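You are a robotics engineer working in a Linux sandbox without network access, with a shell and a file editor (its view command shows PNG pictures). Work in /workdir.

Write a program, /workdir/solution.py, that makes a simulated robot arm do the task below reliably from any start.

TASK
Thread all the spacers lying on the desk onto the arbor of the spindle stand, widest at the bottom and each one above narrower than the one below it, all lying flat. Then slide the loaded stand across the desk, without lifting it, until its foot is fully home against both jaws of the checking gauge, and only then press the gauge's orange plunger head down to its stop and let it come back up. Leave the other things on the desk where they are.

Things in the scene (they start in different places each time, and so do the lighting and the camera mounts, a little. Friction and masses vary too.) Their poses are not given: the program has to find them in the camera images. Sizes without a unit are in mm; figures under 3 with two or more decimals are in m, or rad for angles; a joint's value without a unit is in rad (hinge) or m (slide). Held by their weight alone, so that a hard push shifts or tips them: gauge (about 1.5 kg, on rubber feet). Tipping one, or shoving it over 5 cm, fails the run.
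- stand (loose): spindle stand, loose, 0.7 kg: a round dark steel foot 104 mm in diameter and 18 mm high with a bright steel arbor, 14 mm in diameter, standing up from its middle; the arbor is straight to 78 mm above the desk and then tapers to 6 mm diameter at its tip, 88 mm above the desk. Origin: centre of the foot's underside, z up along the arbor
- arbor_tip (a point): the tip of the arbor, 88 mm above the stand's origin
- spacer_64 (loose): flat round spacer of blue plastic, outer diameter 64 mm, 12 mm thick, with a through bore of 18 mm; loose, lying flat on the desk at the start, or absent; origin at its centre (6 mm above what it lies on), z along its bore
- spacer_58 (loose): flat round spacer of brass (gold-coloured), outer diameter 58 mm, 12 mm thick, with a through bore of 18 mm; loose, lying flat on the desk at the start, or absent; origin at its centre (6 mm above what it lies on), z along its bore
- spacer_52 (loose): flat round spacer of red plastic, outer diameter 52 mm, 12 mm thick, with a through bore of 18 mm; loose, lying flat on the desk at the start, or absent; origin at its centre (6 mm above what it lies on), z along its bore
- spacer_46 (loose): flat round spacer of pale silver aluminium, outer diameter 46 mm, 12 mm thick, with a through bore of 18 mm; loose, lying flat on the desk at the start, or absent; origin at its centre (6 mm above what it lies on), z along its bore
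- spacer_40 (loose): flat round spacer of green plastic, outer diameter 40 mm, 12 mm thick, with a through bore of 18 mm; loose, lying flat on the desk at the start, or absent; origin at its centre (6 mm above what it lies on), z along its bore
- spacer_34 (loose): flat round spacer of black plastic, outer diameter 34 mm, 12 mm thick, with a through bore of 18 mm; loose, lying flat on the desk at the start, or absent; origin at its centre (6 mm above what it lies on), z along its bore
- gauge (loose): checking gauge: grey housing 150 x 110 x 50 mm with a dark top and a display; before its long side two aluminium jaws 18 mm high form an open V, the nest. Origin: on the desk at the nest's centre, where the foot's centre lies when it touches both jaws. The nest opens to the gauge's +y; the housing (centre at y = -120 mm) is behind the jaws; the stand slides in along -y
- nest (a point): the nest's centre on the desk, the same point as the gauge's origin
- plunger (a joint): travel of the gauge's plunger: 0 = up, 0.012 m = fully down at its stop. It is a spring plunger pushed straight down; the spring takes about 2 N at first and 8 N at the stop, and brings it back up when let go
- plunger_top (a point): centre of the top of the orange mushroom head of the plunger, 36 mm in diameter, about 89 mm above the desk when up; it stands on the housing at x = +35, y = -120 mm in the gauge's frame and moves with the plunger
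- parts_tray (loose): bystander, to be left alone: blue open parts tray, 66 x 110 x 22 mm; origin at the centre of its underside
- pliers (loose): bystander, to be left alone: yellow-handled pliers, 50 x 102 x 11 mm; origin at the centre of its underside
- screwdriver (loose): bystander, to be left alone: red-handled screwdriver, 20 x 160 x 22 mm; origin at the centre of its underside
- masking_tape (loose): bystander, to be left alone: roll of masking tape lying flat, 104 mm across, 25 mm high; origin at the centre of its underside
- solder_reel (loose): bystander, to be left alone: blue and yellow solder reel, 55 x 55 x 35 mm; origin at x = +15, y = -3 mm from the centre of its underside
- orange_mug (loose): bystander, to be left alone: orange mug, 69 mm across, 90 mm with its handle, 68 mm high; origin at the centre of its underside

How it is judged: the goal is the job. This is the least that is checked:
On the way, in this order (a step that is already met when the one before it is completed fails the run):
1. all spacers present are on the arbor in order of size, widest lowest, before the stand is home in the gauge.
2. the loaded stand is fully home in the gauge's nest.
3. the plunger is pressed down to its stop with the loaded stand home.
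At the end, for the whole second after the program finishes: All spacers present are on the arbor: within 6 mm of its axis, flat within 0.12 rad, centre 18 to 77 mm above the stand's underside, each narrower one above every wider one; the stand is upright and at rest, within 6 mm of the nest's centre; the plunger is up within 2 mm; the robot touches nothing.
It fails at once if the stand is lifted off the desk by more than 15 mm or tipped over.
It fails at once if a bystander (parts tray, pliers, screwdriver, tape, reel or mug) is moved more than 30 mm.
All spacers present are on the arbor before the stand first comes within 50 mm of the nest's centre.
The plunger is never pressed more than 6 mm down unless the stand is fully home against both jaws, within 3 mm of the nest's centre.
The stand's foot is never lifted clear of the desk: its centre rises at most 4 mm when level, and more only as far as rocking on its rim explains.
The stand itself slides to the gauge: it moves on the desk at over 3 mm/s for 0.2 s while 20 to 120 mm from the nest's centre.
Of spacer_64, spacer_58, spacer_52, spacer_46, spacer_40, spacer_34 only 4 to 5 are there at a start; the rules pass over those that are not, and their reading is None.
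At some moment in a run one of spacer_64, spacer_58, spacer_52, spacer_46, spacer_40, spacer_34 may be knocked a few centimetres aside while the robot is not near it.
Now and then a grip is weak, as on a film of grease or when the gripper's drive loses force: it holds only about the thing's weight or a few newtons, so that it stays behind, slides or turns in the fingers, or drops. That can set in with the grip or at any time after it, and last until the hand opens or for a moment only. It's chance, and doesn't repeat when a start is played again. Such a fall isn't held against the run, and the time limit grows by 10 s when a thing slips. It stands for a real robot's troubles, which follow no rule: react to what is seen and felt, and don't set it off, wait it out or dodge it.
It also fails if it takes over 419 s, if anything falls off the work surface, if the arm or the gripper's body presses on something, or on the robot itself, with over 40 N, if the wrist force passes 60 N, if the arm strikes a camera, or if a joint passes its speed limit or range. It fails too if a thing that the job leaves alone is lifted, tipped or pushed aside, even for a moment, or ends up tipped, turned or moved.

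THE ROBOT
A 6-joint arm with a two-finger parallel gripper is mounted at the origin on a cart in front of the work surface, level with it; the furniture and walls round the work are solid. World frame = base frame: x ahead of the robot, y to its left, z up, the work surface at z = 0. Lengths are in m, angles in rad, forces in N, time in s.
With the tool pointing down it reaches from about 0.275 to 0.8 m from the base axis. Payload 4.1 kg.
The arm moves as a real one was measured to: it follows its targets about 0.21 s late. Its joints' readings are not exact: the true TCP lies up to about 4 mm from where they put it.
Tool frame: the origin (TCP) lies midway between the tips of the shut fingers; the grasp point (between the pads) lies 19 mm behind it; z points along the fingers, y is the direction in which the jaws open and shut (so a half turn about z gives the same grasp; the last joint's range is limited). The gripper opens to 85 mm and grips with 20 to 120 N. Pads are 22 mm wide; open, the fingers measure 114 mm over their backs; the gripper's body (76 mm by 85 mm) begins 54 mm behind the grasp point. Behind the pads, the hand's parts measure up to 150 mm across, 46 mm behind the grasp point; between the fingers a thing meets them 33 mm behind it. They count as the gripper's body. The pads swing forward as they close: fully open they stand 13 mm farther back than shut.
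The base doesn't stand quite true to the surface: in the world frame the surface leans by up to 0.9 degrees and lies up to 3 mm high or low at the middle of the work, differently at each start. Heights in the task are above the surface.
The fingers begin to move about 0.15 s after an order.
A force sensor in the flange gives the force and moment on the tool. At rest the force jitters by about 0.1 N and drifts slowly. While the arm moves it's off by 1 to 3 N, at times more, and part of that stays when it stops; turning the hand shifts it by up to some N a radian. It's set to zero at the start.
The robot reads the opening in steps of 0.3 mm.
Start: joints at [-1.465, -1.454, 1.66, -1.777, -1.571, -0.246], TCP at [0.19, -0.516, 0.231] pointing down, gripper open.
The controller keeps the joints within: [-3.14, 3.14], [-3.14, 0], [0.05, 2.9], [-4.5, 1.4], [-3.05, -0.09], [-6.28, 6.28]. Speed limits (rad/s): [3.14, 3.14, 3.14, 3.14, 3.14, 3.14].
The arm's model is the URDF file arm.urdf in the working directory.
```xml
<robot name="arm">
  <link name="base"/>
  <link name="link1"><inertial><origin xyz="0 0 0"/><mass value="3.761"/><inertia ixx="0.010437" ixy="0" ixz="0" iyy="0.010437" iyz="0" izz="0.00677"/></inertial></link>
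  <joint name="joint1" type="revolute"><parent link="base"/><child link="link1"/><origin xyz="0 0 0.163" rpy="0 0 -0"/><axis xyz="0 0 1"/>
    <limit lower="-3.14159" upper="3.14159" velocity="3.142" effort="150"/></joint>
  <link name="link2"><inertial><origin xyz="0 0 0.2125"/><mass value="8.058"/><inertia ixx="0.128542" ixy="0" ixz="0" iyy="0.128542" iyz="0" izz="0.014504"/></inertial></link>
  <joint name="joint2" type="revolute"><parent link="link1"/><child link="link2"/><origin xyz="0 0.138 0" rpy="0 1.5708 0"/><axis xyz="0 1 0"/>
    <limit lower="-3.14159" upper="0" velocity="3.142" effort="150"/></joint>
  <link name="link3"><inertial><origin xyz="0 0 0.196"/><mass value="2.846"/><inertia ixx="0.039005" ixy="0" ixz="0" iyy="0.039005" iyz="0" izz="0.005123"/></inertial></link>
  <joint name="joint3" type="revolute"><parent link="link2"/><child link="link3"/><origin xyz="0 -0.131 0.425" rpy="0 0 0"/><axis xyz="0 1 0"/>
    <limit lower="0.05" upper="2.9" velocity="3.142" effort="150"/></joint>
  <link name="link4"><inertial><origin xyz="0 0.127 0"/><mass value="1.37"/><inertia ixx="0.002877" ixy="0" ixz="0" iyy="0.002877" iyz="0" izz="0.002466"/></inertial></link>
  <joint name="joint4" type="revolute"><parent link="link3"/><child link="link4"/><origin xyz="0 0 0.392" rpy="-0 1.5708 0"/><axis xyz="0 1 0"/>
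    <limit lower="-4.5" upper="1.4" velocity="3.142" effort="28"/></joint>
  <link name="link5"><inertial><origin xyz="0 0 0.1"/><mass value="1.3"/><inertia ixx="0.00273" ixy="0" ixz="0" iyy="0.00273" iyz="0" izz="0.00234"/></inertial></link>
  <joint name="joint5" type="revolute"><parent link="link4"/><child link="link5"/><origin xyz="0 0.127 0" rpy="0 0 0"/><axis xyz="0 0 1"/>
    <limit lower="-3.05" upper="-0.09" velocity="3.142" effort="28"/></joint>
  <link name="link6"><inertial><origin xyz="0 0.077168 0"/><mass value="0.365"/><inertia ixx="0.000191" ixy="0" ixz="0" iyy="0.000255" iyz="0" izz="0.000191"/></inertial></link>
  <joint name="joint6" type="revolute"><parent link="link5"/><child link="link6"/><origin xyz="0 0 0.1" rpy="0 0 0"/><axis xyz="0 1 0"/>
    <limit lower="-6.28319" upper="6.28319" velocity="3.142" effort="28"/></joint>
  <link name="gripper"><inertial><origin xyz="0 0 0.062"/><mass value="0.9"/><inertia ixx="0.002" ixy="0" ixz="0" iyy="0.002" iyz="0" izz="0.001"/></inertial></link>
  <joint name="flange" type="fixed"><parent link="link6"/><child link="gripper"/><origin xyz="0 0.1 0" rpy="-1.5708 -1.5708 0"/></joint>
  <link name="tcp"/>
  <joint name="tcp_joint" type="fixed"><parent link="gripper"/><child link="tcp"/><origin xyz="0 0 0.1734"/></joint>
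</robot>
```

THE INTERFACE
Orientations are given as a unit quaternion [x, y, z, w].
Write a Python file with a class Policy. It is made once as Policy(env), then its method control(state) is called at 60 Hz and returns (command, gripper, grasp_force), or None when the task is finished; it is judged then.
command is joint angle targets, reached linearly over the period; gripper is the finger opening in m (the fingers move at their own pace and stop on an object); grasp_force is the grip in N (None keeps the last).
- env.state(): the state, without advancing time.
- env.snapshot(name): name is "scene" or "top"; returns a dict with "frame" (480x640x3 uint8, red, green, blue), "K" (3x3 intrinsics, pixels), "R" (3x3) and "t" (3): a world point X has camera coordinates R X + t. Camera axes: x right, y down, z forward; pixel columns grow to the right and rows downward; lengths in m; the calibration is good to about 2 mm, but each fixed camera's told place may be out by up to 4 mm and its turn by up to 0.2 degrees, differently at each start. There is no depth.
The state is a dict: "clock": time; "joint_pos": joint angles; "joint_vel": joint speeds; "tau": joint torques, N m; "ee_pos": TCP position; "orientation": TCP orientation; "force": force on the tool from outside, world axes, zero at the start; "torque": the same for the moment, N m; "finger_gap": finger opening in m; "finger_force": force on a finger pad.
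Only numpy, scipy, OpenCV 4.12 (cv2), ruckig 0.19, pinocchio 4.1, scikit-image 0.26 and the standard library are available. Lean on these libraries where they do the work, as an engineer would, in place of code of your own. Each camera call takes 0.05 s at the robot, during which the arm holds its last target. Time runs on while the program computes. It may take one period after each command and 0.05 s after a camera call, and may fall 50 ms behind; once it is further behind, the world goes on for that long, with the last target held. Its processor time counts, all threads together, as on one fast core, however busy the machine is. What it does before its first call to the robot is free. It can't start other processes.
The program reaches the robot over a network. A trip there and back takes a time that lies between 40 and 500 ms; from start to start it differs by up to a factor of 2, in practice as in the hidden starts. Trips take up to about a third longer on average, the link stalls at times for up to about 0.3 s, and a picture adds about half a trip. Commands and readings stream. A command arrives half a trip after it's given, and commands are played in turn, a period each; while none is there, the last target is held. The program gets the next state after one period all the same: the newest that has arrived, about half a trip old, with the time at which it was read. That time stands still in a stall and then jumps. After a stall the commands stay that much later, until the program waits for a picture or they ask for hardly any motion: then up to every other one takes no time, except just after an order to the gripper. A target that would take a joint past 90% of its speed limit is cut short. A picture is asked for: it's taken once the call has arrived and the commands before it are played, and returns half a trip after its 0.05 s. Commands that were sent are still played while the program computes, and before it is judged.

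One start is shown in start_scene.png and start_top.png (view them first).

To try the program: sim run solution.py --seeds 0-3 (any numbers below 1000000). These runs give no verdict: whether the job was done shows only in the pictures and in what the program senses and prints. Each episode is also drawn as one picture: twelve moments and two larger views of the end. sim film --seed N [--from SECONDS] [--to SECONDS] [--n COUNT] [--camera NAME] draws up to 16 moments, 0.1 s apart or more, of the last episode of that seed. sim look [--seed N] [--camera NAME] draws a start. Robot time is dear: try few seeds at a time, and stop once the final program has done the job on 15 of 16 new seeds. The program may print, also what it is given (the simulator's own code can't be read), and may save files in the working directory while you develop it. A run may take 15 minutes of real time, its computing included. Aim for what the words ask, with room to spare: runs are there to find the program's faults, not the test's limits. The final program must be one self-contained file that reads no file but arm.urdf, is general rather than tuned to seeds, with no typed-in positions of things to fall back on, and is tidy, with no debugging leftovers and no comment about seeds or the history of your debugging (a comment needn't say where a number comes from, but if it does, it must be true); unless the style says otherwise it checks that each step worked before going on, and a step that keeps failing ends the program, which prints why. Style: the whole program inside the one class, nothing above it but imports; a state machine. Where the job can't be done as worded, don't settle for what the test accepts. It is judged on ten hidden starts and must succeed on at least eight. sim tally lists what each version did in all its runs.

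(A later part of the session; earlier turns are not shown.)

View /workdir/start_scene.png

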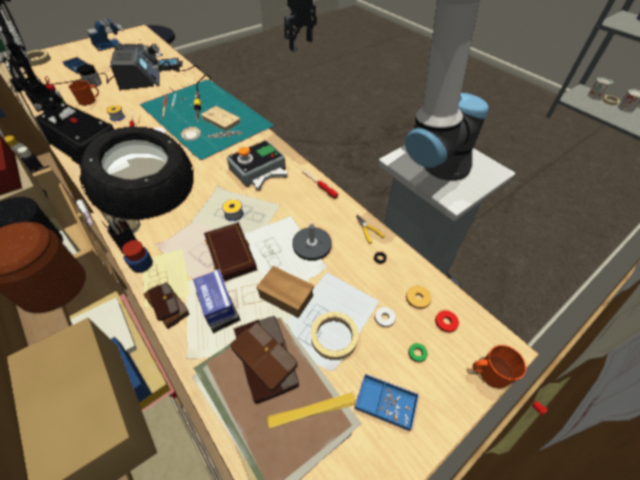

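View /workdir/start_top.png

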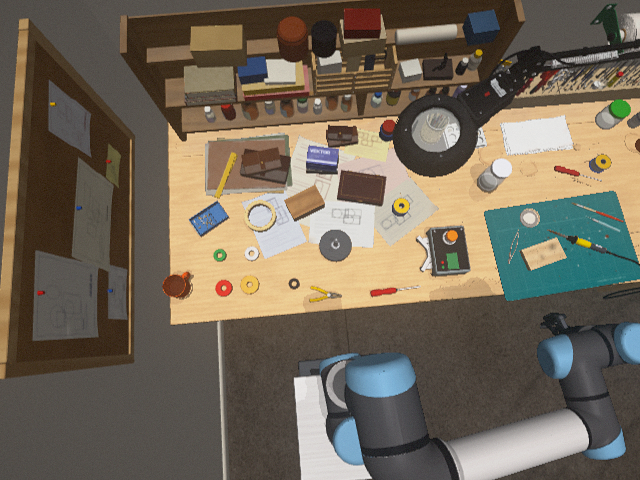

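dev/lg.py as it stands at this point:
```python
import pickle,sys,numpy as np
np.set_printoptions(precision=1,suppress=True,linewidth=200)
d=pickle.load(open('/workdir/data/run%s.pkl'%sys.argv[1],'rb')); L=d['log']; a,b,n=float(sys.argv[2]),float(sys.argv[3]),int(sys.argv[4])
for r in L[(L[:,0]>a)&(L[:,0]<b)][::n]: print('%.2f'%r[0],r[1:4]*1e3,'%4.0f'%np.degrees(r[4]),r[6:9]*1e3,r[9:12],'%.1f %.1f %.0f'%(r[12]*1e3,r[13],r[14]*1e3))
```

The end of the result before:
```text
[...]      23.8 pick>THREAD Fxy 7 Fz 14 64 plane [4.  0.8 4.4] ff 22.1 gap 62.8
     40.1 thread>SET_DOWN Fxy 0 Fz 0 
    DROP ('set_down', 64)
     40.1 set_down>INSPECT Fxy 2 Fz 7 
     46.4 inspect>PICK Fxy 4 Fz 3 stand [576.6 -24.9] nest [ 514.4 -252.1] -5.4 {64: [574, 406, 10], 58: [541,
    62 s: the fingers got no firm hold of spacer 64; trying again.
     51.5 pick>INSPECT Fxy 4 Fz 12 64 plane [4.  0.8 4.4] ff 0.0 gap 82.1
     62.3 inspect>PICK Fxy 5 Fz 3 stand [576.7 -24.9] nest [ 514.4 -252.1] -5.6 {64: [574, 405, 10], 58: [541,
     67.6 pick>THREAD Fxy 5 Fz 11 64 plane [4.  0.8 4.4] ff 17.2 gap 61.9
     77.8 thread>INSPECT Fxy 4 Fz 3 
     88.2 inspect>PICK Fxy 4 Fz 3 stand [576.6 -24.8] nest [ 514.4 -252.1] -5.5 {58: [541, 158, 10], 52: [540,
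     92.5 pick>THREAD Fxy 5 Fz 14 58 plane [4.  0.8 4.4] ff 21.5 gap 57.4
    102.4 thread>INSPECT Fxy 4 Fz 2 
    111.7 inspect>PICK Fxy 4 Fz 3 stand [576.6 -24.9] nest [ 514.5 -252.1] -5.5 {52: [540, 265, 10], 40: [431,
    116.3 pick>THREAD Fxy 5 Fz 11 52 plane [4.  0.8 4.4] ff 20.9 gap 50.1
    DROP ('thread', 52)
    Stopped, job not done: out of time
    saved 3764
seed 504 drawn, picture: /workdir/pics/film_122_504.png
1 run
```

```bash
cd /workdir; cat -n solution.py
```

```bash
cd /workdir; python3 dev/lg.py 3764 131 135.3 3; cat dev/drop.txt; cat dev/wrap.txt; cat dev/ed.py
```

```text
     1	from collections import Counter, deque
     2	from itertools import chain
     3	
     4	import cv2
     5	import numpy as np
     6	import pinocchio as pin
     7	from ruckig import InputParameter, Ruckig, Trajectory
     8	from scipy.ndimage import distance_transform_edt, gaussian_filter1d
     9	from scipy.spatial.transform import Rotation
    10	from scipy.stats import trim_mean
    11	
    12	
    13	class Policy:
    14	    """Threads the spacers onto the stand, slides the stand into the gauge and presses the plunger.
    15	
    16	    A state machine. Each state is a generator that yields once per control period and returns
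    17	    the name of the next state:
    18	
    19	        SURVEY -> CALIBRATE -> INSPECT -> PICK -> THREAD or SET_DOWN -> INSPECT ...
    20	        INSPECT -> SLIDE -> SEAT -> PRESS -> DONE
    21	
    22	    The cameras and the arm disagree by more than the bore's clearance, so the desk's height is
    23	    found by touch and the cameras are tied to the arm by centring the arbor between the fingers.
    24	    A pose is (x, y, z, yaw, tilt): yaw is the heading of the jaws' axis, tilt a turn about it.
    25	    """
    26	
    27	    PERIOD = 1 / 60
    28	    TIME_LIMIT = 412.0
    29	
    30	    # Spacers by outer diameter in mm; all other lengths are in m.
    31	    SPACERS = {64: "blue", 58: "brass", 52: "red", 46: "silver", 40: "green", 34: "black"}
    32	    THICKNESS = 0.012
    33	    RIM_HEIGHT = 0.010          # at which the cameras see a lying spacer's outline
    34	    BORE_RADIUS = 0.009
    35	    FOOT_RADIUS = 0.052
    36	    FOOT_HEIGHT = 0.018
    37	    ARBOR_WIDTH = 0.014
    38	    ARBOR_SHOULDER = 0.078
    39	    ARBOR_TIP = 0.088
    40	    HOUSING_TOP = 0.050
    41	    JAW_ANGLE = np.radians(35)  # of each jaw's face to the housing's front
    42	    HEAD_TOP = 0.089
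    43	    HEAD_RADIUS = 0.018
    44	    HEAD_IN_GAUGE = np.array([0.035, -0.120])
    45	    PLUNGER_TRAVEL = 0.012
    46	
    47	    REACH = 0.8
    48	    OPEN = 0.085
    49	    PAD_HALF_WIDTH = 0.011
    50	    GRIP_FORCE = 20.0
    51	    GRIP_HEIGHT = 0.003         # fingertips above a held spacer's underside
    52	    LOWEST_OVER_ARBOR = 0.041   # TCP height that keeps the palm off the arbor's tip
    53	    TRAVEL_HEIGHT = 0.14
    54	    PUSH_GAP = 0.044
    55	    PUSH_TILT = 0.15            # leans the hand's body away from the stack
    56	    PUSH_HEIGHT = 0.0075
    57	    ARM_STIFFNESS = 25e3        # N/m, roughly; it falls with reach
    58	    STIFF_LEAD = 0.001          # how far the target may lead the arm towards something rigid
    59	
    60	    CELL = 0.002
    61	    # Hue and its tolerance in degrees, then the ranges of saturation and value.
    62	    COLOURS = {
    63	        "blue": (220, 25, 0.4, 1, 0.25, 1),
    64	        "brass": (46, 18, 0.45, 1, 0.35, 1),
    65	        "red": (0, 14, 0.45, 1, 0.3, 1),
    66	        "silver": (0, 180, 0, 0.2, 0.45, 1),
    67	        "green": (130, 35, 0.3, 1, 0.2, 1),
    68	        "black": (0, 180, 0, 1, 0, 0.45),
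    69	        "steel": (0, 180, 0, 0.35, 0.1, 0.62),
    70	        "orange": (32, 16, 0.6, 1, 0.55, 1),
    71	        "wood": (45, 25, 0, 0.56, 0.38, 1),
    72	    }
    73	    SHADES = {"blue": (-1, 0, 1), "brass": (0.5, 0.5, -1), "red": (1, -1, 0),
    74	              "green": (-1, 1, 0), "orange": (1, 0, -1), "black": (-0.33, -0.33, -0.33)}
    75	    LEAST_CONTRAST = {"blue": 35, "brass": 6, "red": 20, "silver": 4, "green": 18, "black": 18,
    76	                      "steel": 15, "orange": 10}
    77	
    78	    def __init__(self, env):
    79	        self.env = env
    80	        self.model = pin.buildModelFromUrdf("arm.urdf")
    81	        self.data = self.model.createData()
    82	        self.tcp = self.model.getFrameId("tcp")
    83	
    84	        self.state = env.state()
    85	        self.forces = deque(maxlen=12)
    86	        self.joints = np.array(self.state["joint_pos"])
    87	        jaw_axis = Rotation.from_quat(self.state["orientation"]).as_matrix()[:, 1]
    88	        self.pose = np.r_[self.state["ee_pos"], np.arctan2(jaw_axis[1], jaw_axis[0]), 0.0]
    89	        self.park_pose = self.pose.copy()
    90	        self.gap = self.OPEN
    91	
    92	        # The desk as its height in the middle of the arm's reach and two slopes, with their covariance.
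    93	        self.plane_origin = np.array([0.53, 0.0])
    94	        self.plane = np.zeros(3)
    95	        self.plane_cov = np.diag([0.003, 0.008, 0.008]) ** 2
    96	        self.camera_shift = {"top": np.zeros(2), "scene": np.zeros(2)}
    97	        self.work_grid = self._grid(self.plane_origin, 0.27, 0.62)
    98	
    99	        self.top = self.scene = None
   100	        self.stand = self.nest = self.gauge_yaw = None
   101	        self.loose = {}         # size -> latest sighting ("xy", "height") of each spacer still to be threaded
   102	        self.threaded = []
   103	        self.target = None      # size of the spacer being worked on
   104	        self.handled = False    # whether the fingers have closed on it
   105	        self.before_handling = None     # the pictures from before they did
   106	        self.slide_force = 0.0
   107	        self.attempts = Counter()
   108	        self.machine = self._run()
   109	
   110	    def control(self, state):
   111	        self.state = state
   112	        self.forces.append(state["force"])
   113	        try:
   114	            if state["clock"] > self.TIME_LIMIT:
   115	                raise RuntimeError("out of time")
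   116	            next(self.machine)
   117	        except StopIteration:
   118	            return None
   119	        except RuntimeError as reason:
   120	            print(f"Stopped, job not done: {reason}")
   121	            return None
   122	        return self.joints, self.gap, self.GRIP_FORCE
   123	
   124	    # ------------------------------------------------------------------ states
   125	
   126	    def _run(self):
   127	        states = {"SURVEY": self._survey, "CALIBRATE": self._calibrate, "INSPECT": self._inspect,
   128	                  "PICK": self._pick, "THREAD": self._thread, "SET_DOWN": self._set_down,
   129	                  "SLIDE": self._slide, "SEAT": self._seat, "PRESS": self._press}
   130	        name = "SURVEY"
   131	        while name != "DONE":
   132	            name = yield from states[name]()
   133	        print(f"Done at {self.state['clock']:.0f} s: threaded {self.threaded}, stand home, plunger pressed.")
   134	
   135	    def _retry(self, problem, limit=3):
   136	        """Note a step that did not work; end the program when it keeps failing."""
   137	        self.attempts[problem] += 1
   138	        if self.attempts[problem] > limit:
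   139	            raise RuntimeError(f"{problem} ({limit + 1} times)")
   140	        print(f"{self.state['clock']:.0f} s: {problem}; trying again.")
   141	
   142	    def _survey(self):
   143	        """Make sure that everything the job needs is in sight before moving."""
   144	        yield from self._look()
   145	        seen = self._find_stand(self.scene, self._grid(self.stand, 0.09, 0.09))
   146	        if seen is None:
   147	            self._retry("the scene camera does not show the stand")
   148	            return "SURVEY"
   149	        self.camera_shift["scene"] += self.stand - seen
   150	        self._sight_spacers()
   151	        if len(self.loose) < 4:
   152	            self._retry("fewer than four spacers are in sight")
   153	            return "SURVEY"
   154	        return "CALIBRATE"
   155	
   156	    def _calibrate(self):
   157	        """Touch the desk, centre the arbor between the fingers and tie the cameras to that place."""
   158	        stand = self.stand
   159	        towards_gauge = self._direction(self.nest - stand)
   160	        yaw = self._heading(towards_gauge)
   161	        free_spot = stand + 0.11 * towards_gauge
   162	        self.gap = 0.0
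   163	        yield from self._move_over(free_spot, self.TRAVEL_HEIGHT, yaw + np.pi / 2)
   164	        if not (yield from self._touch_desk(free_spot)):
   165	            raise RuntimeError("the desk is not at the expected height")
   166	        yield from self._rise(self.ARBOR_TIP + 0.02)
   167	
   168	        self.gap = self.OPEN
   169	        yield from self._move_over(stand, self.ARBOR_TIP + 0.02)
   170	        pinch_poses = [np.r_[stand, self._desk(stand) + self.LOWEST_OVER_ARBOR + 0.002, self.pose[3] + turn, 0]
   171	                       for turn in (0, np.pi / 2)]
   172	        pinches = 0
   173	        while pinches < 2:
   174	            yield from self._move(pinch_poses[0])
   175	            pinch_poses.reverse()
   176	            yield from self._settle()
   177	            if (yield from self._grasp(self.ARBOR_WIDTH)):
   178	                pinches += 1
   179	            else:
   180	                pinches = 0
   181	                self._retry("the fingers did not close on the arbor")
   182	            yield from self._open(0.06)
   183	
   184	        yield from self._look()
   185	        for shot in (self.top, self.scene):
   186	            seen = self._find_stand(shot, self._grid(stand, 0.09, 0.09))
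   187	            if seen is None or np.linalg.norm(stand - seen) > 0.02:
   188	                self._retry("the stand is not where the fingers left it", limit=1)
   189	                return "CALIBRATE"
   190	            self.camera_shift[shot["name"]] += stand - seen
   191	        return "INSPECT"
   192	
   193	    def _inspect(self):
   194	        """See what became of the last spacer and choose the next one."""
   195	        yield from self._look()
   196	        if self.handled and self._on_arbor(self.target):
   197	            del self.loose[self.target]
   198	            self.threaded.append(self.target)
   199	            self.handled = False
   200	        in_sight = self._sight_spacers()
   201	        if not self.loose:
   202	            return "SLIDE"
   203	        self.target = max(self.loose)
   204	        if self.threaded and self.target > self.threaded[-1]:
   205	            raise RuntimeError(f"spacer {self.target} turned up after a narrower one was threaded")
   206	        if self.target not in in_sight:
   207	            self._retry(f"spacer {self.target} is neither on the desk nor on the arbor")
   208	            return "INSPECT"
   209	        return "PICK"
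   210	
   211	    def _pick(self):
   212	        """Grip the target spacer across its diameter and lift it."""
   213	        size = self.target
   214	        width, xy, height = size / 1000, self.loose[size]["xy"], self.loose[size]["height"]
   215	        propped = self._is_propped(size)
   216	        yaw, gap, tight = self._plan_grasp(size)
   217	        self.gap = gap
   218	
   219	        in_place = moved = False
   220	        if propped:
   221	            yield from self._move_over(xy, self.TRAVEL_HEIGHT, yaw)
   222	        else:
   223	            # With the jaws across its line of sight, the scene camera sees past the hand.
   224	            across_view = self._heading(self._eye(self.scene)[:2] - xy) + np.pi / 2
   225	            yield from self._move_over(xy, self.TRAVEL_HEIGHT, across_view)
   226	            yield from self._move_over(xy, self.ARBOR_TIP + 0.004)
   227	            yield from self._settle()
   228	            in_place, moved = self._check_from_above()
   229	            problem = f"a spacer moved while the hand was on its way to spacer {size}"
   230	            if moved and not self.attempts[problem]:
   231	                self._retry(problem)
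   232	                return "INSPECT"
   233	            yield from self._move_over(xy, self.ARBOR_TIP + 0.004, yaw)
   234	
   235	        grip_level = max(self.GRIP_HEIGHT, height - 0.008) - self._pad_setback(width)
   236	        if tight or moved or not in_place:
   237	            # Something may be under a finger, so feel the way down.
   238	            start = max(height, self.FOOT_HEIGHT) + 0.008 - self._pad_setback(gap)
   239	            if np.linalg.norm(xy - self.stand) < 0.045:
   240	                start = max(start, self.LOWEST_OVER_ARBOR)
   241	            yield from self._move_over(xy, start, speed=0.2)
   242	            blocked = yield from self._feel_down(self._desk(xy) + grip_level, self.STIFF_LEAD, 3.0)
   243	            if blocked:
   244	                swing = self._pad_setback(gap) - self._pad_setback(width)
   245	                grip_level = self.pose[2] - self._desk(xy) + swing + 0.002
   246	        elif self._desk_doubt(xy) > 0.0009 and not (yield from self._touch_desk(xy)):
   247	            self._retry(f"the fingers met something beside spacer {size}")
   248	            return "INSPECT"
   249	        yield from self._move_over(xy, grip_level)
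   250	        yield from self._settle()
   251	
   252	        if not self.handled:
   253	            self.handled, self.before_handling = True, (self.top, self.scene)
   254	        if (yield from self._grasp(width)):
   255	            yield from self._move_over(xy, grip_level + 0.03, speed=0.1)
   256	            yield from self._settle()
   257	            if self._holding(width):
   258	                return "SET_DOWN" if propped else "THREAD"
   259	        yield from self._open(gap)
   260	        self._retry(f"the fingers got no firm hold of spacer {size}", limit=4)
   261	        return "INSPECT"
   262	
   263	    def _thread(self):
   264	        """Carry the spacer low to the stand, lower it down the arbor and let it go."""
   265	        size = self.target
   266	        width = size / 1000
   267	        hang = self._pad_setback(width) - self.GRIP_HEIGHT      # spacer's underside above the TCP
   268	        above_tip = self.ARBOR_TIP + 0.013 - hang
   269	        outward = self.pose[:2] - self.stand
   270	        beside = self.stand + self._direction(outward) * min(np.linalg.norm(outward), 0.075 + width / 2)
   271	        for xy, height in ((beside, self.pose[2] - self._desk(self.pose[:2])),
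   272	                           (beside, above_tip), (self.stand, above_tip)):
   273	            if not self._holding(width):
   274	                break
   275	            if not self._firm():
   276	                self._retry(f"the grip on spacer {size} went weak", limit=4)
   277	                return "SET_DOWN"
   278	            yield from self._move_over(xy, height, speed=0.25)
   279	        yield from self._settle()
   280	        if not self._holding(width):
   281	            self._retry(f"spacer {size} slipped out on the way", limit=4)
   282	            return "INSPECT"
   283	
   284	        stack_top = self.FOOT_HEIGHT + self.THICKNESS * len(self.threaded)
   285	        release = max(self.LOWEST_OVER_ARBOR, stack_top + 0.003 - hang)
   286	        blocked = yield from self._feel_down(self._desk(self.stand) + release, 0.006, 10.0, held=width)
   287	        underside = self.pose[2] - self._desk(self.stand) + hang
< truncated lines 288-729 >
...9	        hue, spread, sat_low, sat_high, val_low, val_high = self.COLOURS[colour]
   730	        return ((np.abs((hsv[..., 0] - hue + 180) % 360 - 180) <= spread)
   731	                & (hsv[..., 1] >= sat_low) & (hsv[..., 1] <= sat_high)
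   732	                & (hsv[..., 2] >= val_low) & (hsv[..., 2] <= val_high))
   733	
   734	    def _edges(self, shot, points, normals, height, colour, span):
   735	        """Along each normal: how far off the shade falls fastest, and by how much."""
   736	        step = 0.0005
   737	        along = np.arange(-span - 0.002, span + 0.0021, step)
   738	        shade = self._shade(self._sample(shot, points[:, None] + along[:, None] * normals[:, None], height), colour)
   739	        fall = gaussian_filter1d(shade[:, :-8] - shade[:, 8:], 2, axis=1, mode="nearest")
   740	        peak = fall.argmax(1)
   741	        return along[4:-4][peak], fall[np.arange(len(peak)), peak]
   742	
   743	    def _fit_disc(self, shot, centre, radius, height, colour, wall=0.0):
   744	        """Fit a disc's outline. `wall` is the height of the side wall that belongs to it.
   745	
   746	        Returns the centre and the edge contrast that holds round most of the outline.
   747	        """
   748	        normals = self._unit(np.linspace(0, 2 * np.pi, 48, endpoint=False))
   749	        eye = self._eye(shot)
   750	        rim = radius + np.abs(normals @ (eye[:2] - centre)) * wall / 2 / (eye[2] - height)
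   751	        design = np.c_[normals, np.ones(len(normals))]
   752	        for span in (0.007, 0.005, 0.004):
   753	            offset, contrast = self._edges(shot, centre + rim[:, None] * normals, normals,
   754	                                           height - wall / 2, colour, span)
   755	            # Spokes without an edge have little say; where many lack one, the known radius takes over.
   756	            trust = np.clip(contrast / max(0.3 * np.percentile(contrast, 80), 1), 0.05, 1)
   757	            fit = self._robust_solve(np.vstack([design * trust[:, None], [0, 0, 1.5]]), np.r_[offset * trust, 0])
   758	            centre = centre + fit[:2]
   759	        on_outline = (np.abs(offset - design @ fit) < 0.003) & (abs(fit[2]) < max(0.003, 0.1 * radius))
   760	        return centre, np.percentile(contrast * on_outline, 30)
   761	
   762	    @staticmethod
   763	    def _robust_solve(design, values):
   764	        weight = np.ones(len(values))
   765	        for _ in range(6):
   766	            fit = np.linalg.lstsq(design * weight[:, None], values * weight, rcond=None)[0]
   767	            weight = 1 / np.hypot(1, (values - design @ fit) / 0.001)
   768	        return fit
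   769	
   770	    def _face_share(self, shot, centre, inner, outer, height, colour):
   771	        """Share of an annulus that shows the colour."""
   772	        spokes = self._unit(np.linspace(0, 2 * np.pi, 32, endpoint=False))
   773	        points = centre + np.linspace(inner, outer, 4)[:, None, None] * spokes
   774	        return self._has_colour(self._sample(shot, points, height), colour).mean()
   775	
   776	    def _candidates(self, shot, grid, inner, outer, height, colour, count):
   777	        """Places in the grid that look most like an annulus of the colour (a disc, if `inner` is negative)."""
   778	        rgb = self._sample(shot, grid, height)
   779	        face = np.float32(self._annulus(inner + 0.003, outer - 0.003))
   780	        face /= face.sum()
   781	        share = cv2.filter2D(np.float32(self._has_colour(rgb, colour)), -1, face)
   782	        shade = cv2.blur(self._shade(rgb, colour), (2, 2))
   783	        steps = np.rint(self._unit(np.radians(np.arange(0, 360, 30))) * (outer + 0.005) / self.CELL).astype(int)
   784	        surround = np.sort([np.roll(shade, step, (0, 1)) for step in steps], axis=0)[-4:-1].mean(0)
   785	        score = (cv2.filter2D(shade, -1, face) - surround) * share ** 2
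   786	        peaks = (score == cv2.dilate(score, np.ones((9, 9), np.uint8))) & (share > 0.45) & (score > 0)
   787	        return grid[peaks][np.argsort(-score[peaks])[:count]]
   788	
   789	    def _find_stand(self, shot, grid):
   790	        """Centre of the stand's foot, or None."""
   791	        fits = [self._fit_disc(shot, place, self.FOOT_RADIUS, self.FOOT_HEIGHT, "steel", wall=0.012)
   792	                for place in self._candidates(shot, grid, 0.038, self.FOOT_RADIUS, self.FOOT_HEIGHT, "steel", 8)]
   793	        centre, contrast = max(fits, key=lambda fit: fit[1], default=(None, 0))
   794	        return centre if contrast > self.LEAST_CONTRAST["steel"] else None
   795	
   796	    def _spacer_views(self, shot, grid, size):
   797	        """Centres of the rings in one picture that pass for this spacer, likeliest first.
   798	
   799	        After the picture itself, one with its brightness evened out is tried: it shows no shadows.
   800	        """
   801	        colour, radius, height = self.SPACERS[size], size / 2000, self.RIM_HEIGHT
   802	        least = self.LEAST_CONTRAST[colour]
   803	        for view in (shot, dict(shot, frame=shot["evened"])):
   804	            for place in self._candidates(view, grid, self.BORE_RADIUS, radius, height, colour, 6):
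   805	                centre, contrast = self._fit_disc(view, place, radius, height, colour)
   806	                share = self._face_share(view, centre, self.BORE_RADIUS + 0.003, radius - 0.003, height, colour)
   807	                # Only the top camera is sharp and steep enough to show the bore.
   808	                if contrast > least and share > 0.6 and (
   809	                        shot["name"] != "top" or self._ring_evidence(view, centre, size, height) > least + 20):
   810	                    yield centre
   811	
   812	    def _ring_evidence(self, shot, centre, size, height):
   813	        """How much the face stands out from the bore and from its surroundings; low for drawn lines."""
   814	        colour, radius = self.SPACERS[size], size / 2000
   815	        spokes = self._unit(np.radians(np.arange(0, 360, 15)))
   816	        _, bore = self._edges(shot, centre + self.BORE_RADIUS * spokes, -spokes, height, colour, 0.003)
   817	        radii = np.array([(self.BORE_RADIUS + radius) / 2, radius + 0.007])
   818	        face, around = self._shade(self._sample(shot, centre + radii[:, None, None] * spokes, height), colour)
   819	        return np.median(bore) + min(np.median(bore), np.percentile(face, 30) - np.median(around))
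   820	
   821	    def _views_by_bore(self, size):
   822	        """Centre of a silver spacer found by its bore alone: on paper its outline can all but vanish.
   823	
   824	        The sign is a spot darker than all of the pale face round it, in the same place for both cameras.
   825	        """
   826	        face = self._annulus(self.BORE_RADIUS + 0.0045, size / 2000 - 0.005)
   827	        bore = self._annulus(-1, self.BORE_RADIUS)
   828	        depths = []
   829	        for shot in (self.top, self.scene):
   830	            rgb = cv2.GaussianBlur(self._sample(shot, self.work_grid, self.RIM_HEIGHT), (0, 0), 0.7)
   831	            shade = self._shade(rgb, "silver")
   832	            pale = cv2.erode(np.uint8(self._has_colour(rgb, "silver")), face)
   833	            depths.append((cv2.erode(shade, face) - cv2.erode(shade, bore)) * pale)
   834	        depth = np.minimum(depths[0], cv2.dilate(depths[1], bore))
   835	        if depth.max() > 28:
   836	            place = self.work_grid[np.unravel_index((depth + 0.1 * depths[0]).argmax(), depth.shape)]
   837	            yield self._fit_disc(self.top, place, size / 2000, self.RIM_HEIGHT, "silver")[0]
   838	
   839	    def _annulus(self, inner, outer):
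   840	        reach = int(outer / self.CELL)
   841	        distance = np.hypot(*np.mgrid[-reach:reach + 1, -reach:reach + 1]) * self.CELL
   842	        return np.uint8((distance > inner) & (distance < outer))
   843	
   844	    def _triangulate(self, top_xy, scene_xy, height):
   845	        """Meet two sightings that were taken to lie at `height`: (xy, true height, miss)."""
   846	        slopes = [(self._eye(shot)[:2] - xy) / (self._eye(shot)[2] - height)
   847	                  for shot, xy in ((self.top, top_xy), (self.scene, scene_xy))]
   848	        parallax = slopes[1] - slopes[0]
   849	        rise = (top_xy - scene_xy) @ parallax / (parallax @ parallax)
   850	        return top_xy + rise * slopes[0], height + rise, np.linalg.norm(top_xy - scene_xy - rise * parallax)
   851	
   852	    def _top_views(self, size):
   853	        """Where the top camera shows this spacer: within reach, and neither on the gauge nor on the arbor."""
   854	        housing = self.nest + self._turn(self.gauge_yaw) @ [0, self.HEAD_IN_GAUGE[1]]
   855	        by_bore = self._views_by_bore(size) if self.SPACERS[size] == "silver" else ()
   856	        for xy in chain(self._spacer_views(self.top, self.work_grid, size), by_bore):
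   857	            if (np.linalg.norm(xy) < self.REACH and np.linalg.norm(xy - housing) > 0.1
   858	                    and np.linalg.norm(xy - self.stand) > 0.022):
   859	                yield xy
   860	
   861	    def _find_lying(self, size):
   862	        """Sighting of a spacer that is taken to lie on the desk, or None."""
   863	        xy = next(self._top_views(size), None)
   864	        return None if xy is None else {"xy": xy, "height": self.RIM_HEIGHT}
   865	
   866	    def _find_dropped(self, size):
   867	        """Sighting of a flat spacer at whatever height both cameras agree on, or None."""
   868	        for top_xy in self._top_views(size):
   869	            for scene_xy in self._spacer_views(self.scene, self._grid(top_xy, 0.08, 0.08), size):
   870	                xy, height, miss = self._triangulate(top_xy, scene_xy, self.RIM_HEIGHT)
   871	                if miss < 0.010 and -0.005 < height < 0.045:
   872	                    if height > 2 * self.RIM_HEIGHT:
   873	                        return {"xy": xy, "height": height}
   874	                    return {"xy": top_xy, "height": self.RIM_HEIGHT}
   875	        return None
   876	
   877	    def _find_tumbled(self, size):
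   878	        """A dropped spacer that isn't lying flat, as the patch of its colour that is new in both pictures.
   879	
   880	        Its "axis" is the heading of the patch's length, which is the spacer's level diameter.
   881	        """
   882	        height, patches = 0.02, []
   883	        for shot, before in zip((self.top, self.scene), self.before_handling):
   884	            now, then = (self._sample(view, self.work_grid, height) for view in (shot, before))
   885	            new = (np.abs(now - then).max(-1) > 35) & self._has_colour(now, self.SPACERS[size])
   886	            _, labels, stats, _ = cv2.connectedComponentsWithStats(np.uint8(new))
   887	            areas = stats[1:, cv2.CC_STAT_AREA] * self.CELL ** 2
   888	            if areas.max(initial=0) < 0.6 * self.THICKNESS * size / 1000:
   889	                return None
   890	            patches.append(self.work_grid[labels == 1 + areas.argmax()])
   891	        xy, height, miss = self._triangulate(patches[0].mean(0), patches[1].mean(0), height)
   892	        if miss > 0.012 or not 0 < height < self.ARBOR_TIP + 0.02 or np.linalg.norm(xy) > self.REACH:
   893	            return None
   894	        return {"xy": xy, "height": height, "axis": self._heading(np.linalg.eigh(np.cov(patches[0].T))[1][:, 1])}
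   895	
   896	    def _head_in_scene(self, head):
   897	        """Where the scene camera shows the plunger's head; the place shifts with its height."""
   898	        points = self._grid(head, 0.04, 0.04)
   899	        orange = self._has_colour(self._sample(self.scene, points, self.HEAD_TOP), "orange")
   900	        return points[orange].mean(0) if orange.any() else head
   901	
   902	    def _find_gauge(self, shot):
   903	        """The nest's centre and the gauge's yaw, or None."""
   904	        height = self.HEAD_TOP - 0.003
   905	        for place in self._candidates(shot, self.work_grid, -1, self.HEAD_RADIUS, height, "orange", 6):
   906	            head, contrast = self._fit_disc(shot, place, self.HEAD_RADIUS, height, "orange")
   907	            # The display lies along the gauge's -x from the head, with the dark top between them.
   908	            angles = np.radians(np.arange(0, 360, 2))
   909	            spokes = head - np.linspace(0.055, 0.09, 8)[:, None, None] * self._unit(angles)
   910	            green = self._has_colour(self._sample(shot, spokes, self.HOUSING_TOP), "green").mean(0)
   911	            if contrast < self.LEAST_CONTRAST["orange"] or green.max() < 0.9:
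   912	                continue
   913	            yaw = np.angle(np.sum(np.exp(1j * angles) * (green > 0.9)))
   914	            for span in (0.009, 0.006):
   915	                yaw += self._housing_twist(shot, head, yaw, span)
   916	            nest = head - self._turn(yaw) @ self.HEAD_IN_GAUGE
   917	            return nest + self._trim_from_jaws(shot, nest, yaw), yaw
   918	        return None
   919	
   920	    def _housing_twist(self, shot, head, yaw, span):
   921	        """Angle by which the four edges of the gauge's dark top are turned from `yaw`."""
   922	        middle = head - self._unit(yaw) * self.HEAD_IN_GAUGE[0]
   923	        design, offsets = [], []
   924	        for side, (distance, length) in enumerate([(0.072, 0.036), (0.050, 0.060)] * 2):
   925	            normal, tangent = self._unit(yaw + np.pi / 2 * np.array([side, side + 1]))
   926	            along = np.arange(-length, length, 0.002)
   927	            points = middle + distance * normal + along[:, None] * tangent
   928	            offset, _ = self._edges(shot, points, np.tile(normal, (len(along), 1)), self.HOUSING_TOP, "black", span)
   929	            design.append(np.c_[-along, np.tile(np.eye(4)[side], (len(along), 1))])
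   930	            offsets.append(offset)
   931	        return self._robust_solve(np.vstack(design), np.concatenate(offsets))[0]
   932	
   933	    def _jaw_normals(self, yaw):
   934	        return self._unit(yaw + np.pi / 2 + np.array([-1, 1]) * self.JAW_ANGLE)
   935	
   936	    def _trim_from_jaws(self, shot, nest, yaw):
   937	        """Correction that puts the nest's centre one foot radius from each jaw's bright top edge."""
   938	        normals = self._jaw_normals(yaw)
   939	        along = np.arange(-0.014, 0.015, 0.001)
   940	        offsets = []
   941	        for normal, tangent in zip(normals, normals @ self._turn(np.pi / 2)):
   942	            points = nest - self.FOOT_RADIUS * normal + along[:, None] * tangent
   943	            offset, _ = self._edges(shot, points, np.tile(normal, (len(along), 1)), self.FOOT_HEIGHT, "silver", 0.004)
   944	            offsets.append(trim_mean(offset, 0.2))
   945	        trim = np.linalg.solve(normals, offsets)
   946	        return trim if np.linalg.norm(trim) < 0.004 else np.zeros(2)
```

```text
131.01 [576.6 -24.9  94.1] -265 [576.6 -24.9 100. ] [-0.7 -0.5 -0.1] 50.1 20.9 44
131.03 [576.6 -24.9  93.9] -265 [576.6 -24.9  99.7] [-0.5 -0.3  0.3] 50.1 20.9 44
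131.11 [576.6 -24.9  93.3] -265 [576.6 -24.9  98.8] [-0.5 -0.8  0.2] 50.1 20.9 44
131.16 [576.6 -24.9  92.7] -265 [576.6 -24.9  98.2] [-1.1 -0.2  0.1] 50.1 20.9 44
131.21 [576.6 -24.9  92.1] -265 [576.6 -24.9  97.6] [-1.2 -0.3  0.3] 50.1 20.9 44
131.27 [576.6 -24.9  91.5] -265 [576.6 -24.9  96.9] [-1.2 -0.4 -0.6] 50.1 20.9 44
131.31 [576.6 -24.9  90.9] -265 [576.6 -24.9  96.4] [-1.3 -0.5  0. ] 50.1 20.9 44
131.37 [576.6 -24.9  90.3] -265 [576.6 -24.9  95.7] [-1.7 -0.7 -0.1] 50.1 20.9 44
131.42 [576.6 -24.9  89.7] -265 [576.6 -24.9  95.2] [-0.8 -1.  -0.4] 50.1 20.9 44
131.43 [576.6 -24.9  89.2] -265 [576.6 -24.9  95. ] [-0.8 -1.2 -0.5] 50.1 20.9 44
131.52 [576.6 -24.9  88.6] -265 [576.6 -24.9  94. ] [-0.5 -0.5 -0. ] 50.1 20.9 44
131.56 [576.6 -24.9  88. ] -265 [576.6 -24.9  93.6] [-0.8 -0.7  0.3] 50.1 20.9 44
131.62 [576.6 -24.9  87.4] -265 [576.6 -24.8  92.9] [-0.8 -0.9  0.2] 50.1 20.9 44
131.67 [576.6 -24.9  86.8] -265 [576.6 -24.9  92.3] [-1.1 -0.8 -0.2] 50.1 20.9 44
131.71 [576.6 -24.9  86.2] -265 [576.6 -24.9  91.8] [-0.9 -0.8  0.4] 50.1 20.9 44
131.77 [576.6 -24.9  85.6] -265 [576.6 -24.8  91.1] [-1.3 -0.6  0. ] 50.1 20.9 44
131.80 [576.6 -24.9  85. ] -265 [576.6 -24.9  90.7] [-1.1 -0.5 -0.5] 50.1 20.9 44
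131.85 [576.6 -24.9  84.4] -265 [576.6 -24.9  90.1] [-0.8 -1.  -0.1] 50.1 20.9 44
131.92 [576.6 -24.9  83.8] -265 [576.6 -24.9  89.4] [-0.9 -0.9  0.4] 50.1 20.9 44
131.97 [576.6 -24.9  83.2] -265 [576.6 -24.9  88.8] [-1.2 -0.3  0.7] 50.1 20.9 44
132.01 [576.6 -24.9  82.6] -265 [576.6 -24.8  88.3] [-1.2 -0.5  0.3] 50.1 20.9 44
132.07 [576.6 -24.9  82. ] -265 [576.6 -24.8  87.6] [-0.7 -0.3 -0.2] 50.1 20.9 44
132.11 [576.6 -24.9  81.4] -265 [576.6 -24.8  87.1] [-1.  -0.1 -0.2] 50.1 20.9 44
132.17 [576.6 -24.9  80.8] -265 [576.6 -24.9  86.4] [-0.8 -0.4  0.4] 50.1 20.9 44
132.22 [576.6 -24.9  80.2] -265 [576.6 -24.9  85.9] [-0.5 -0.4  0.4] 50.1 20.9 44
132.25 [576.6 -24.9  79.6] -265 [576.6 -24.9  85.5] [-1.6  0.2 -0. ] 50.1 20.9 44
132.31 [576.6 -24.9  79. ] -265 [576.6 -24.8  84.8] [-1.1 -0.4  0.1] 50.1 20.9 44
132.37 [576.6 -24.9  78.4] -265 [576.6 -24.9  84.1] [-1.7 -0.1  0.3] 50.1 20.9 44
132.42 [576.6 -24.9  77.8] -265 [576.6 -24.9  83.5] [-0.9 -0.7  0. ] 50.1 20.9 44
132.47 [576.6 -24.9  77.2] -265 [576.6 -24.8  82.9] [-0.6 -0.4 -0.3] 50.1 20.9 44
132.50 [576.6 -24.9  76.7] -265 [576.6 -24.8  82.5] [-1.1 -0.1 -0.4] 50.1 20.9 44
132.55 [576.6 -24.9  76.1] -265 [576.6 -24.9  81.9] [-1.3 -0.4  0.3] 50.1 20.9 44
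132.62 [576.6 -24.9  75.5] -265 [576.6 -24.9  81.1] [-1.3 -0.7  0.6] 50.1 20.9 44
132.67 [576.6 -24.9  74.9] -265 [576.6 -24.9  80.5] [-0.9 -0.3 -0.3] 50.1 20.9 44
132.71 [576.6 -24.9  74.3] -265 [576.6 -24.9  80. ] [-0.7 -0.2 -0.6] 50.1 20.9 44
132.77 [576.6 -24.9  73.7] -265 [576.6 -24.9  79.3] [-0.9 -0.5 -0.3] 50.1 20.9 44
132.82 [576.6 -24.9  73.1] -265 [576.6 -24.9  78.8] [-0.2 -0.8  0.3] 50.1 20.9 44
132.87 [576.6 -24.9  72.5] -265 [576.6 -24.8  78.2] [-0.7 -0.5 -0.4] 50.1 20.9 44
132.91 [576.6 -24.9  71.9] -265 [576.6 -24.9  77.7] [-0.9 -0.2 -0.2] 50.1 20.9 44
132.94 [576.6 -24.9  71.5] -265 [576.6 -24.9  77.3] [-1.3 -0.2 -0.5] 50.1 20.9 44
132.99 [576.6 -24.9  70.9] -265 [576.6 -24.8  76.7] [-1.  -1.  -0.4] 50.1 20.9 44
133.07 [576.6 -24.9  70.3] -265 [576.6 -24.9  75.8] [-1.6 -1.3  0.1] 50.1 20.9 44
133.11 [576.6 -24.9  69.7] -265 [576.6 -24.9  75.3] [-1.5 -0.4 -0.3] 50.1 20.9 44
133.17 [576.6 -24.9  69.1] -265 [576.6 -24.9  74.6] [-1.4 -0.4 -0.5] 50.1 20.9 44
133.20 [576.6 -24.9  68.5] -265 [576.6 -24.9  74.2] [-1.4  0.2 -0.6] 50.1 20.9 44
133.27 [576.6 -24.9  67.9] -265 [576.6 -24.9  73.4] [-0.8 -0.6 -0.1] 50.1 20.9 44
133.32 [576.6 -24.9  67.3] -265 [576.6 -24.8  72.8] [-0.9 -1.   0.5] 50.1 20.9 44
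133.37 [576.6 -24.9  66.7] -265 [576.6 -24.9  72.3] [-0.4 -0.6  0.3] 50.1 20.9 44
133.40 [576.6 -24.9  66.1] -265 [576.6 -24.9  71.9] [-0.4 -0.4  0.3] 50.1 20.9 44
133.47 [576.6 -24.9  65.5] -265 [576.6 -24.9  71.2] [-0.5 -0.9  0.4] 50.1 20.9 44
133.52 [576.6 -24.9  64.9] -265 [576.6 -24.9  70.6] [-1.3 -0.2  0.7] 50.1 20.9 44
133.56 [576.6 -24.9  64.3] -265 [576.6 -24.8  70.1] [-1.4 -0.9  0.5] 50.1 20.9 44
133.61 [576.6 -24.9  63.7] -265 [576.6 -24.9  69.5] [-0.6 -0.6  0.4] 50.1 20.9 44
133.67 [576.6 -24.9  63.1] -265 [576.6 -24.9  68.8] [-0.5 -0.6 -0.2] 50.1 20.9 44
133.70 [576.6 -24.9  62.6] -265 [576.6 -24.9  68.4] [-0.7 -1.   0.1] 50.1 20.9 44
133.76 [576.6 -24.9  62. ] -265 [576.6 -24.9  67.7] [-0.8 -0.2  0. ] 50.1 20.9 44
133.82 [576.6 -24.9  61.4] -265 [576.6 -24.9  67.1] [-0.6 -0.6  0. ] 50.1 20.9 44
133.85 [576.6 -24.9  60.8] -265 [576.6 -24.9  66.7] [-0.7 -0.5 -0.3] 50.1 20.9 44
133.91 [576.6 -24.9  60.2] -265 [576.6 -24.8  65.9] [-0.4  0.1 -0.2] 50.1 20.9 44
133.97 [576.6 -24.9  59.6] -265 [576.6 -24.9  65.3] [-0.9 -0.6  0.5] 50.1 20.9 44
134.01 [576.6 -24.9  59. ] -265 [576.6 -24.9  64.8] [-0.8 -0.2 -0.2] 50.1 20.9 44
134.05 [576.6 -24.9  58.4] -265 [576.6 -24.8  64.3] [-1.  -0.3  0.2] 50.1 20.9 44
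134.11 [576.6 -24.9  57.9] -265 [576.6 -24.8  63.6] [-0.9 -0.4  0.2] 50.1 20.9 44
134.17 [576.6 -24.9  57.3] -265 [576.6 -24.8  62.9] [-1.3 -1.  -0.4] 50.1 20.9 44
134.19 [576.6 -24.9  56.8] -265 [576.6 -24.9  62.6] [-1.6 -1.  -0.3] 50.1 20.9 44
134.26 [576.6 -24.9  56.2] -265 [576.6 -24.9  61.9] [-1.5 -1.2 -0.3] 50.1 20.9 44
134.32 [576.6 -24.9  55.6] -265 [576.6 -24.8  61.2] [-0.6 -1.5 -0.3] 50.1 20.9 44
134.37 [576.6 -24.9  55. ] -265 [576.6 -24.8  60.6] [-1.2 -1.3 -0.1] 50.1 20.9 44
134.40 [576.6 -24.9  54.4] -265 [576.6 -24.9  60.2] [-1.2 -1.2 -0.4] 50.1 20.9 44
134.47 [576.6 -24.9  53.8] -265 [576.6 -24.9  59.3] [-1.  -1.4 -0. ] 50.1 20.9 44
134.53 [576.6 -24.9  53.2] -265 [576.6 -24.9  58.7] [-0.8 -0.6 -0.5] 50.1 20.9 44
134.57 [576.6 -24.9  52.6] -265 [576.6 -24.9  58.2] [-1.1 -0.8  0.3] 53.2 0.0 44
134.62 [576.6 -24.9  52. ] -265 [576.6 -24.9  57.7] [-1.1 -0.8  0.1] 54.1 0.0 44
134.67 [576.6 -24.9  51.4] -265 [576.6 -24.9  57.1] [-0.9 -0.6  0.3] 54.1 0.0 44
134.72 [576.6 -24.9  50.8] -265 [576.6 -24.9  56.6] [-0.6 -0.9  0.5] 54.1 0.0 44
134.76 [576.6 -24.9  50.3] -265 [576.6 -24.9  56.1] [-1.  -0.7  0.3] 54.1 0.0 44
134.81 [576.6 -24.9  49.7] -265 [576.6 -24.9  55.5] [-0.6 -0.7  0.6] 51.6 0.0 44
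134.87 [576.6 -24.9  55.2] -265 [577.2 -24.8  55.5] [-7.3  0.2 25.7] 44.7 11.9 64
134.91 [576.6 -24.9  55.2] -265 [577.5 -25.1  55.7] [-7.5  0.9 26. ] 44.4 12.9 64
134.97 [576.6 -24.9  55.2] -265 [577.6 -25.1  55.5] [-12.7   1.4  35.8] 44.4 18.0 64
135.01 [576.6 -24.9  55.2] -265 [577.7 -25.1  55.4] [-15.3   2.3  42. ] 44.4 21.2 64
    TIME_LIMIT=135
    def hook_init(s): s.done=set(); s.td=-9; s.n=0
    def _thread(s):
        s.n+=1
        if s.n==1: return 'SET_DOWN'
        return (yield from Base._thread(s))
    def hook(s,out):
        h=s.pose[2]-s._desk(s.pose[:2])
        key=(s.cur,s.target)
        if key not in s.done and ((s.cur=='set_down' and h<.011) or (s.cur=='thread' and np.linalg.norm(s.pose[:2]-s.stand)<.002 and h<.018+.012*len(s.threaded)+.012 and len(s.threaded)>=2)):
            print('DROP',key); s.done.add(key); s.td=s.state['clock']
        if s.state['clock']<s.td+.25: return out[0],s.target/1000+.002,out[2]
        return out


import pickle, os
Base = Policy
class Policy(Base):
    def __init__(s, env):
        s.log=[]; s.shots=[]; s.marks=[]; s.cur=''
        Base.__init__(s, env)
        s.tag='%d'%os.getpid()
        for n in ('survey','calibrate','inspect','pick','thread','set_down','slide','seat','press'):
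            setattr(s,'_'+n,s.wrap(n,getattr(s,'_'+n)))
        s.hook_init()
    def hook_init(s): pass
    def hook(s,out): return out
    def wrap(s,n,f):
        def g():
            i=len(s.log); t=s.state['clock']; s.cur=n; s.t0=t; s.marks.append((n,i))
            r=yield from f()
            L=np.array(s.log[i:]) if len(s.log)>i else np.zeros((1,16))
            F=L[:,9:12]-L[0,9:12]
            x=''
            if n in('inspect','slide','seat','press','calibrate'): x='stand %s nest %s %.1f'%(np.round(s.stand*1e3,1),np.round(s.nest*1e3,1),np.degrees(s.gauge_yaw))
            if n=='inspect': x+=' '+str({k:np.round(np.r_[v['xy'],v['height']]*1e3).astype(int).tolist() for k,v in s.loose.items()})
            if n=='calibrate': x+=' shift %s'%{k:np.round(v*1e3,1).tolist() for k,v in s.camera_shift.items()}
            if n=='pick': x='%d plane %s ff %.1f gap %.1f'%(s.target,np.round(s.plane*1e3,1),s.state['finger_force'],s.state['finger_gap']*1e3)
            if n=='slide': x+=' Fs %.1f shift %s'%(s.slide_force,np.round(s.camera_shift['top']*1e3,1))
            if n!='survey': print('%5.1f %s>%s Fxy %.0f Fz %.0f %s'%(t,n,r,np.linalg.norm(F[:,:2],axis=1).max(),np.abs(F[:,2]).max(),x))
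            return r
        return g
    def _snapshot(s,n):
        r=Base._snapshot(s,n)
        s.shots.append(dict(r,evened=None,frame=r['frame'].astype('u1'),clock=s.state['clock'],cur=s.cur,plane=s.plane.copy(),shift={k:v.copy() for k,v in s.camera_shift.items()},threaded=list(s.threaded),target=s.target,handled=s.handled,loose=dict(s.loose)))
        return r
    def control(s,st):
        s.log.append(np.r_[st['clock'],s.pose,st['ee_pos'],st['force'],st['finger_gap'],st['finger_force'],s.gap,0])
        out=Base.control(s,st)
        if out is None:
            pickle.dump(dict(log=np.array(s.log),shots=s.shots,marks=s.marks,state=st),open('data/run%s.pkl'%s.tag,'wb')); print('saved',s.tag)
            return None
        return s.hook(out)
s=open('/workdir/solution.py').read()
def rep(a,b):
    global s
    assert s.count(a)==1,(s.count(a),a)
    s=s.replace(a,b)
def between(a,b,new):
    global s
    i=s.index(a); j=s.index(b,i); s=s[:i]+new+s[j:]
def done(): open('/workdir/solution.py','w').write(s)
```

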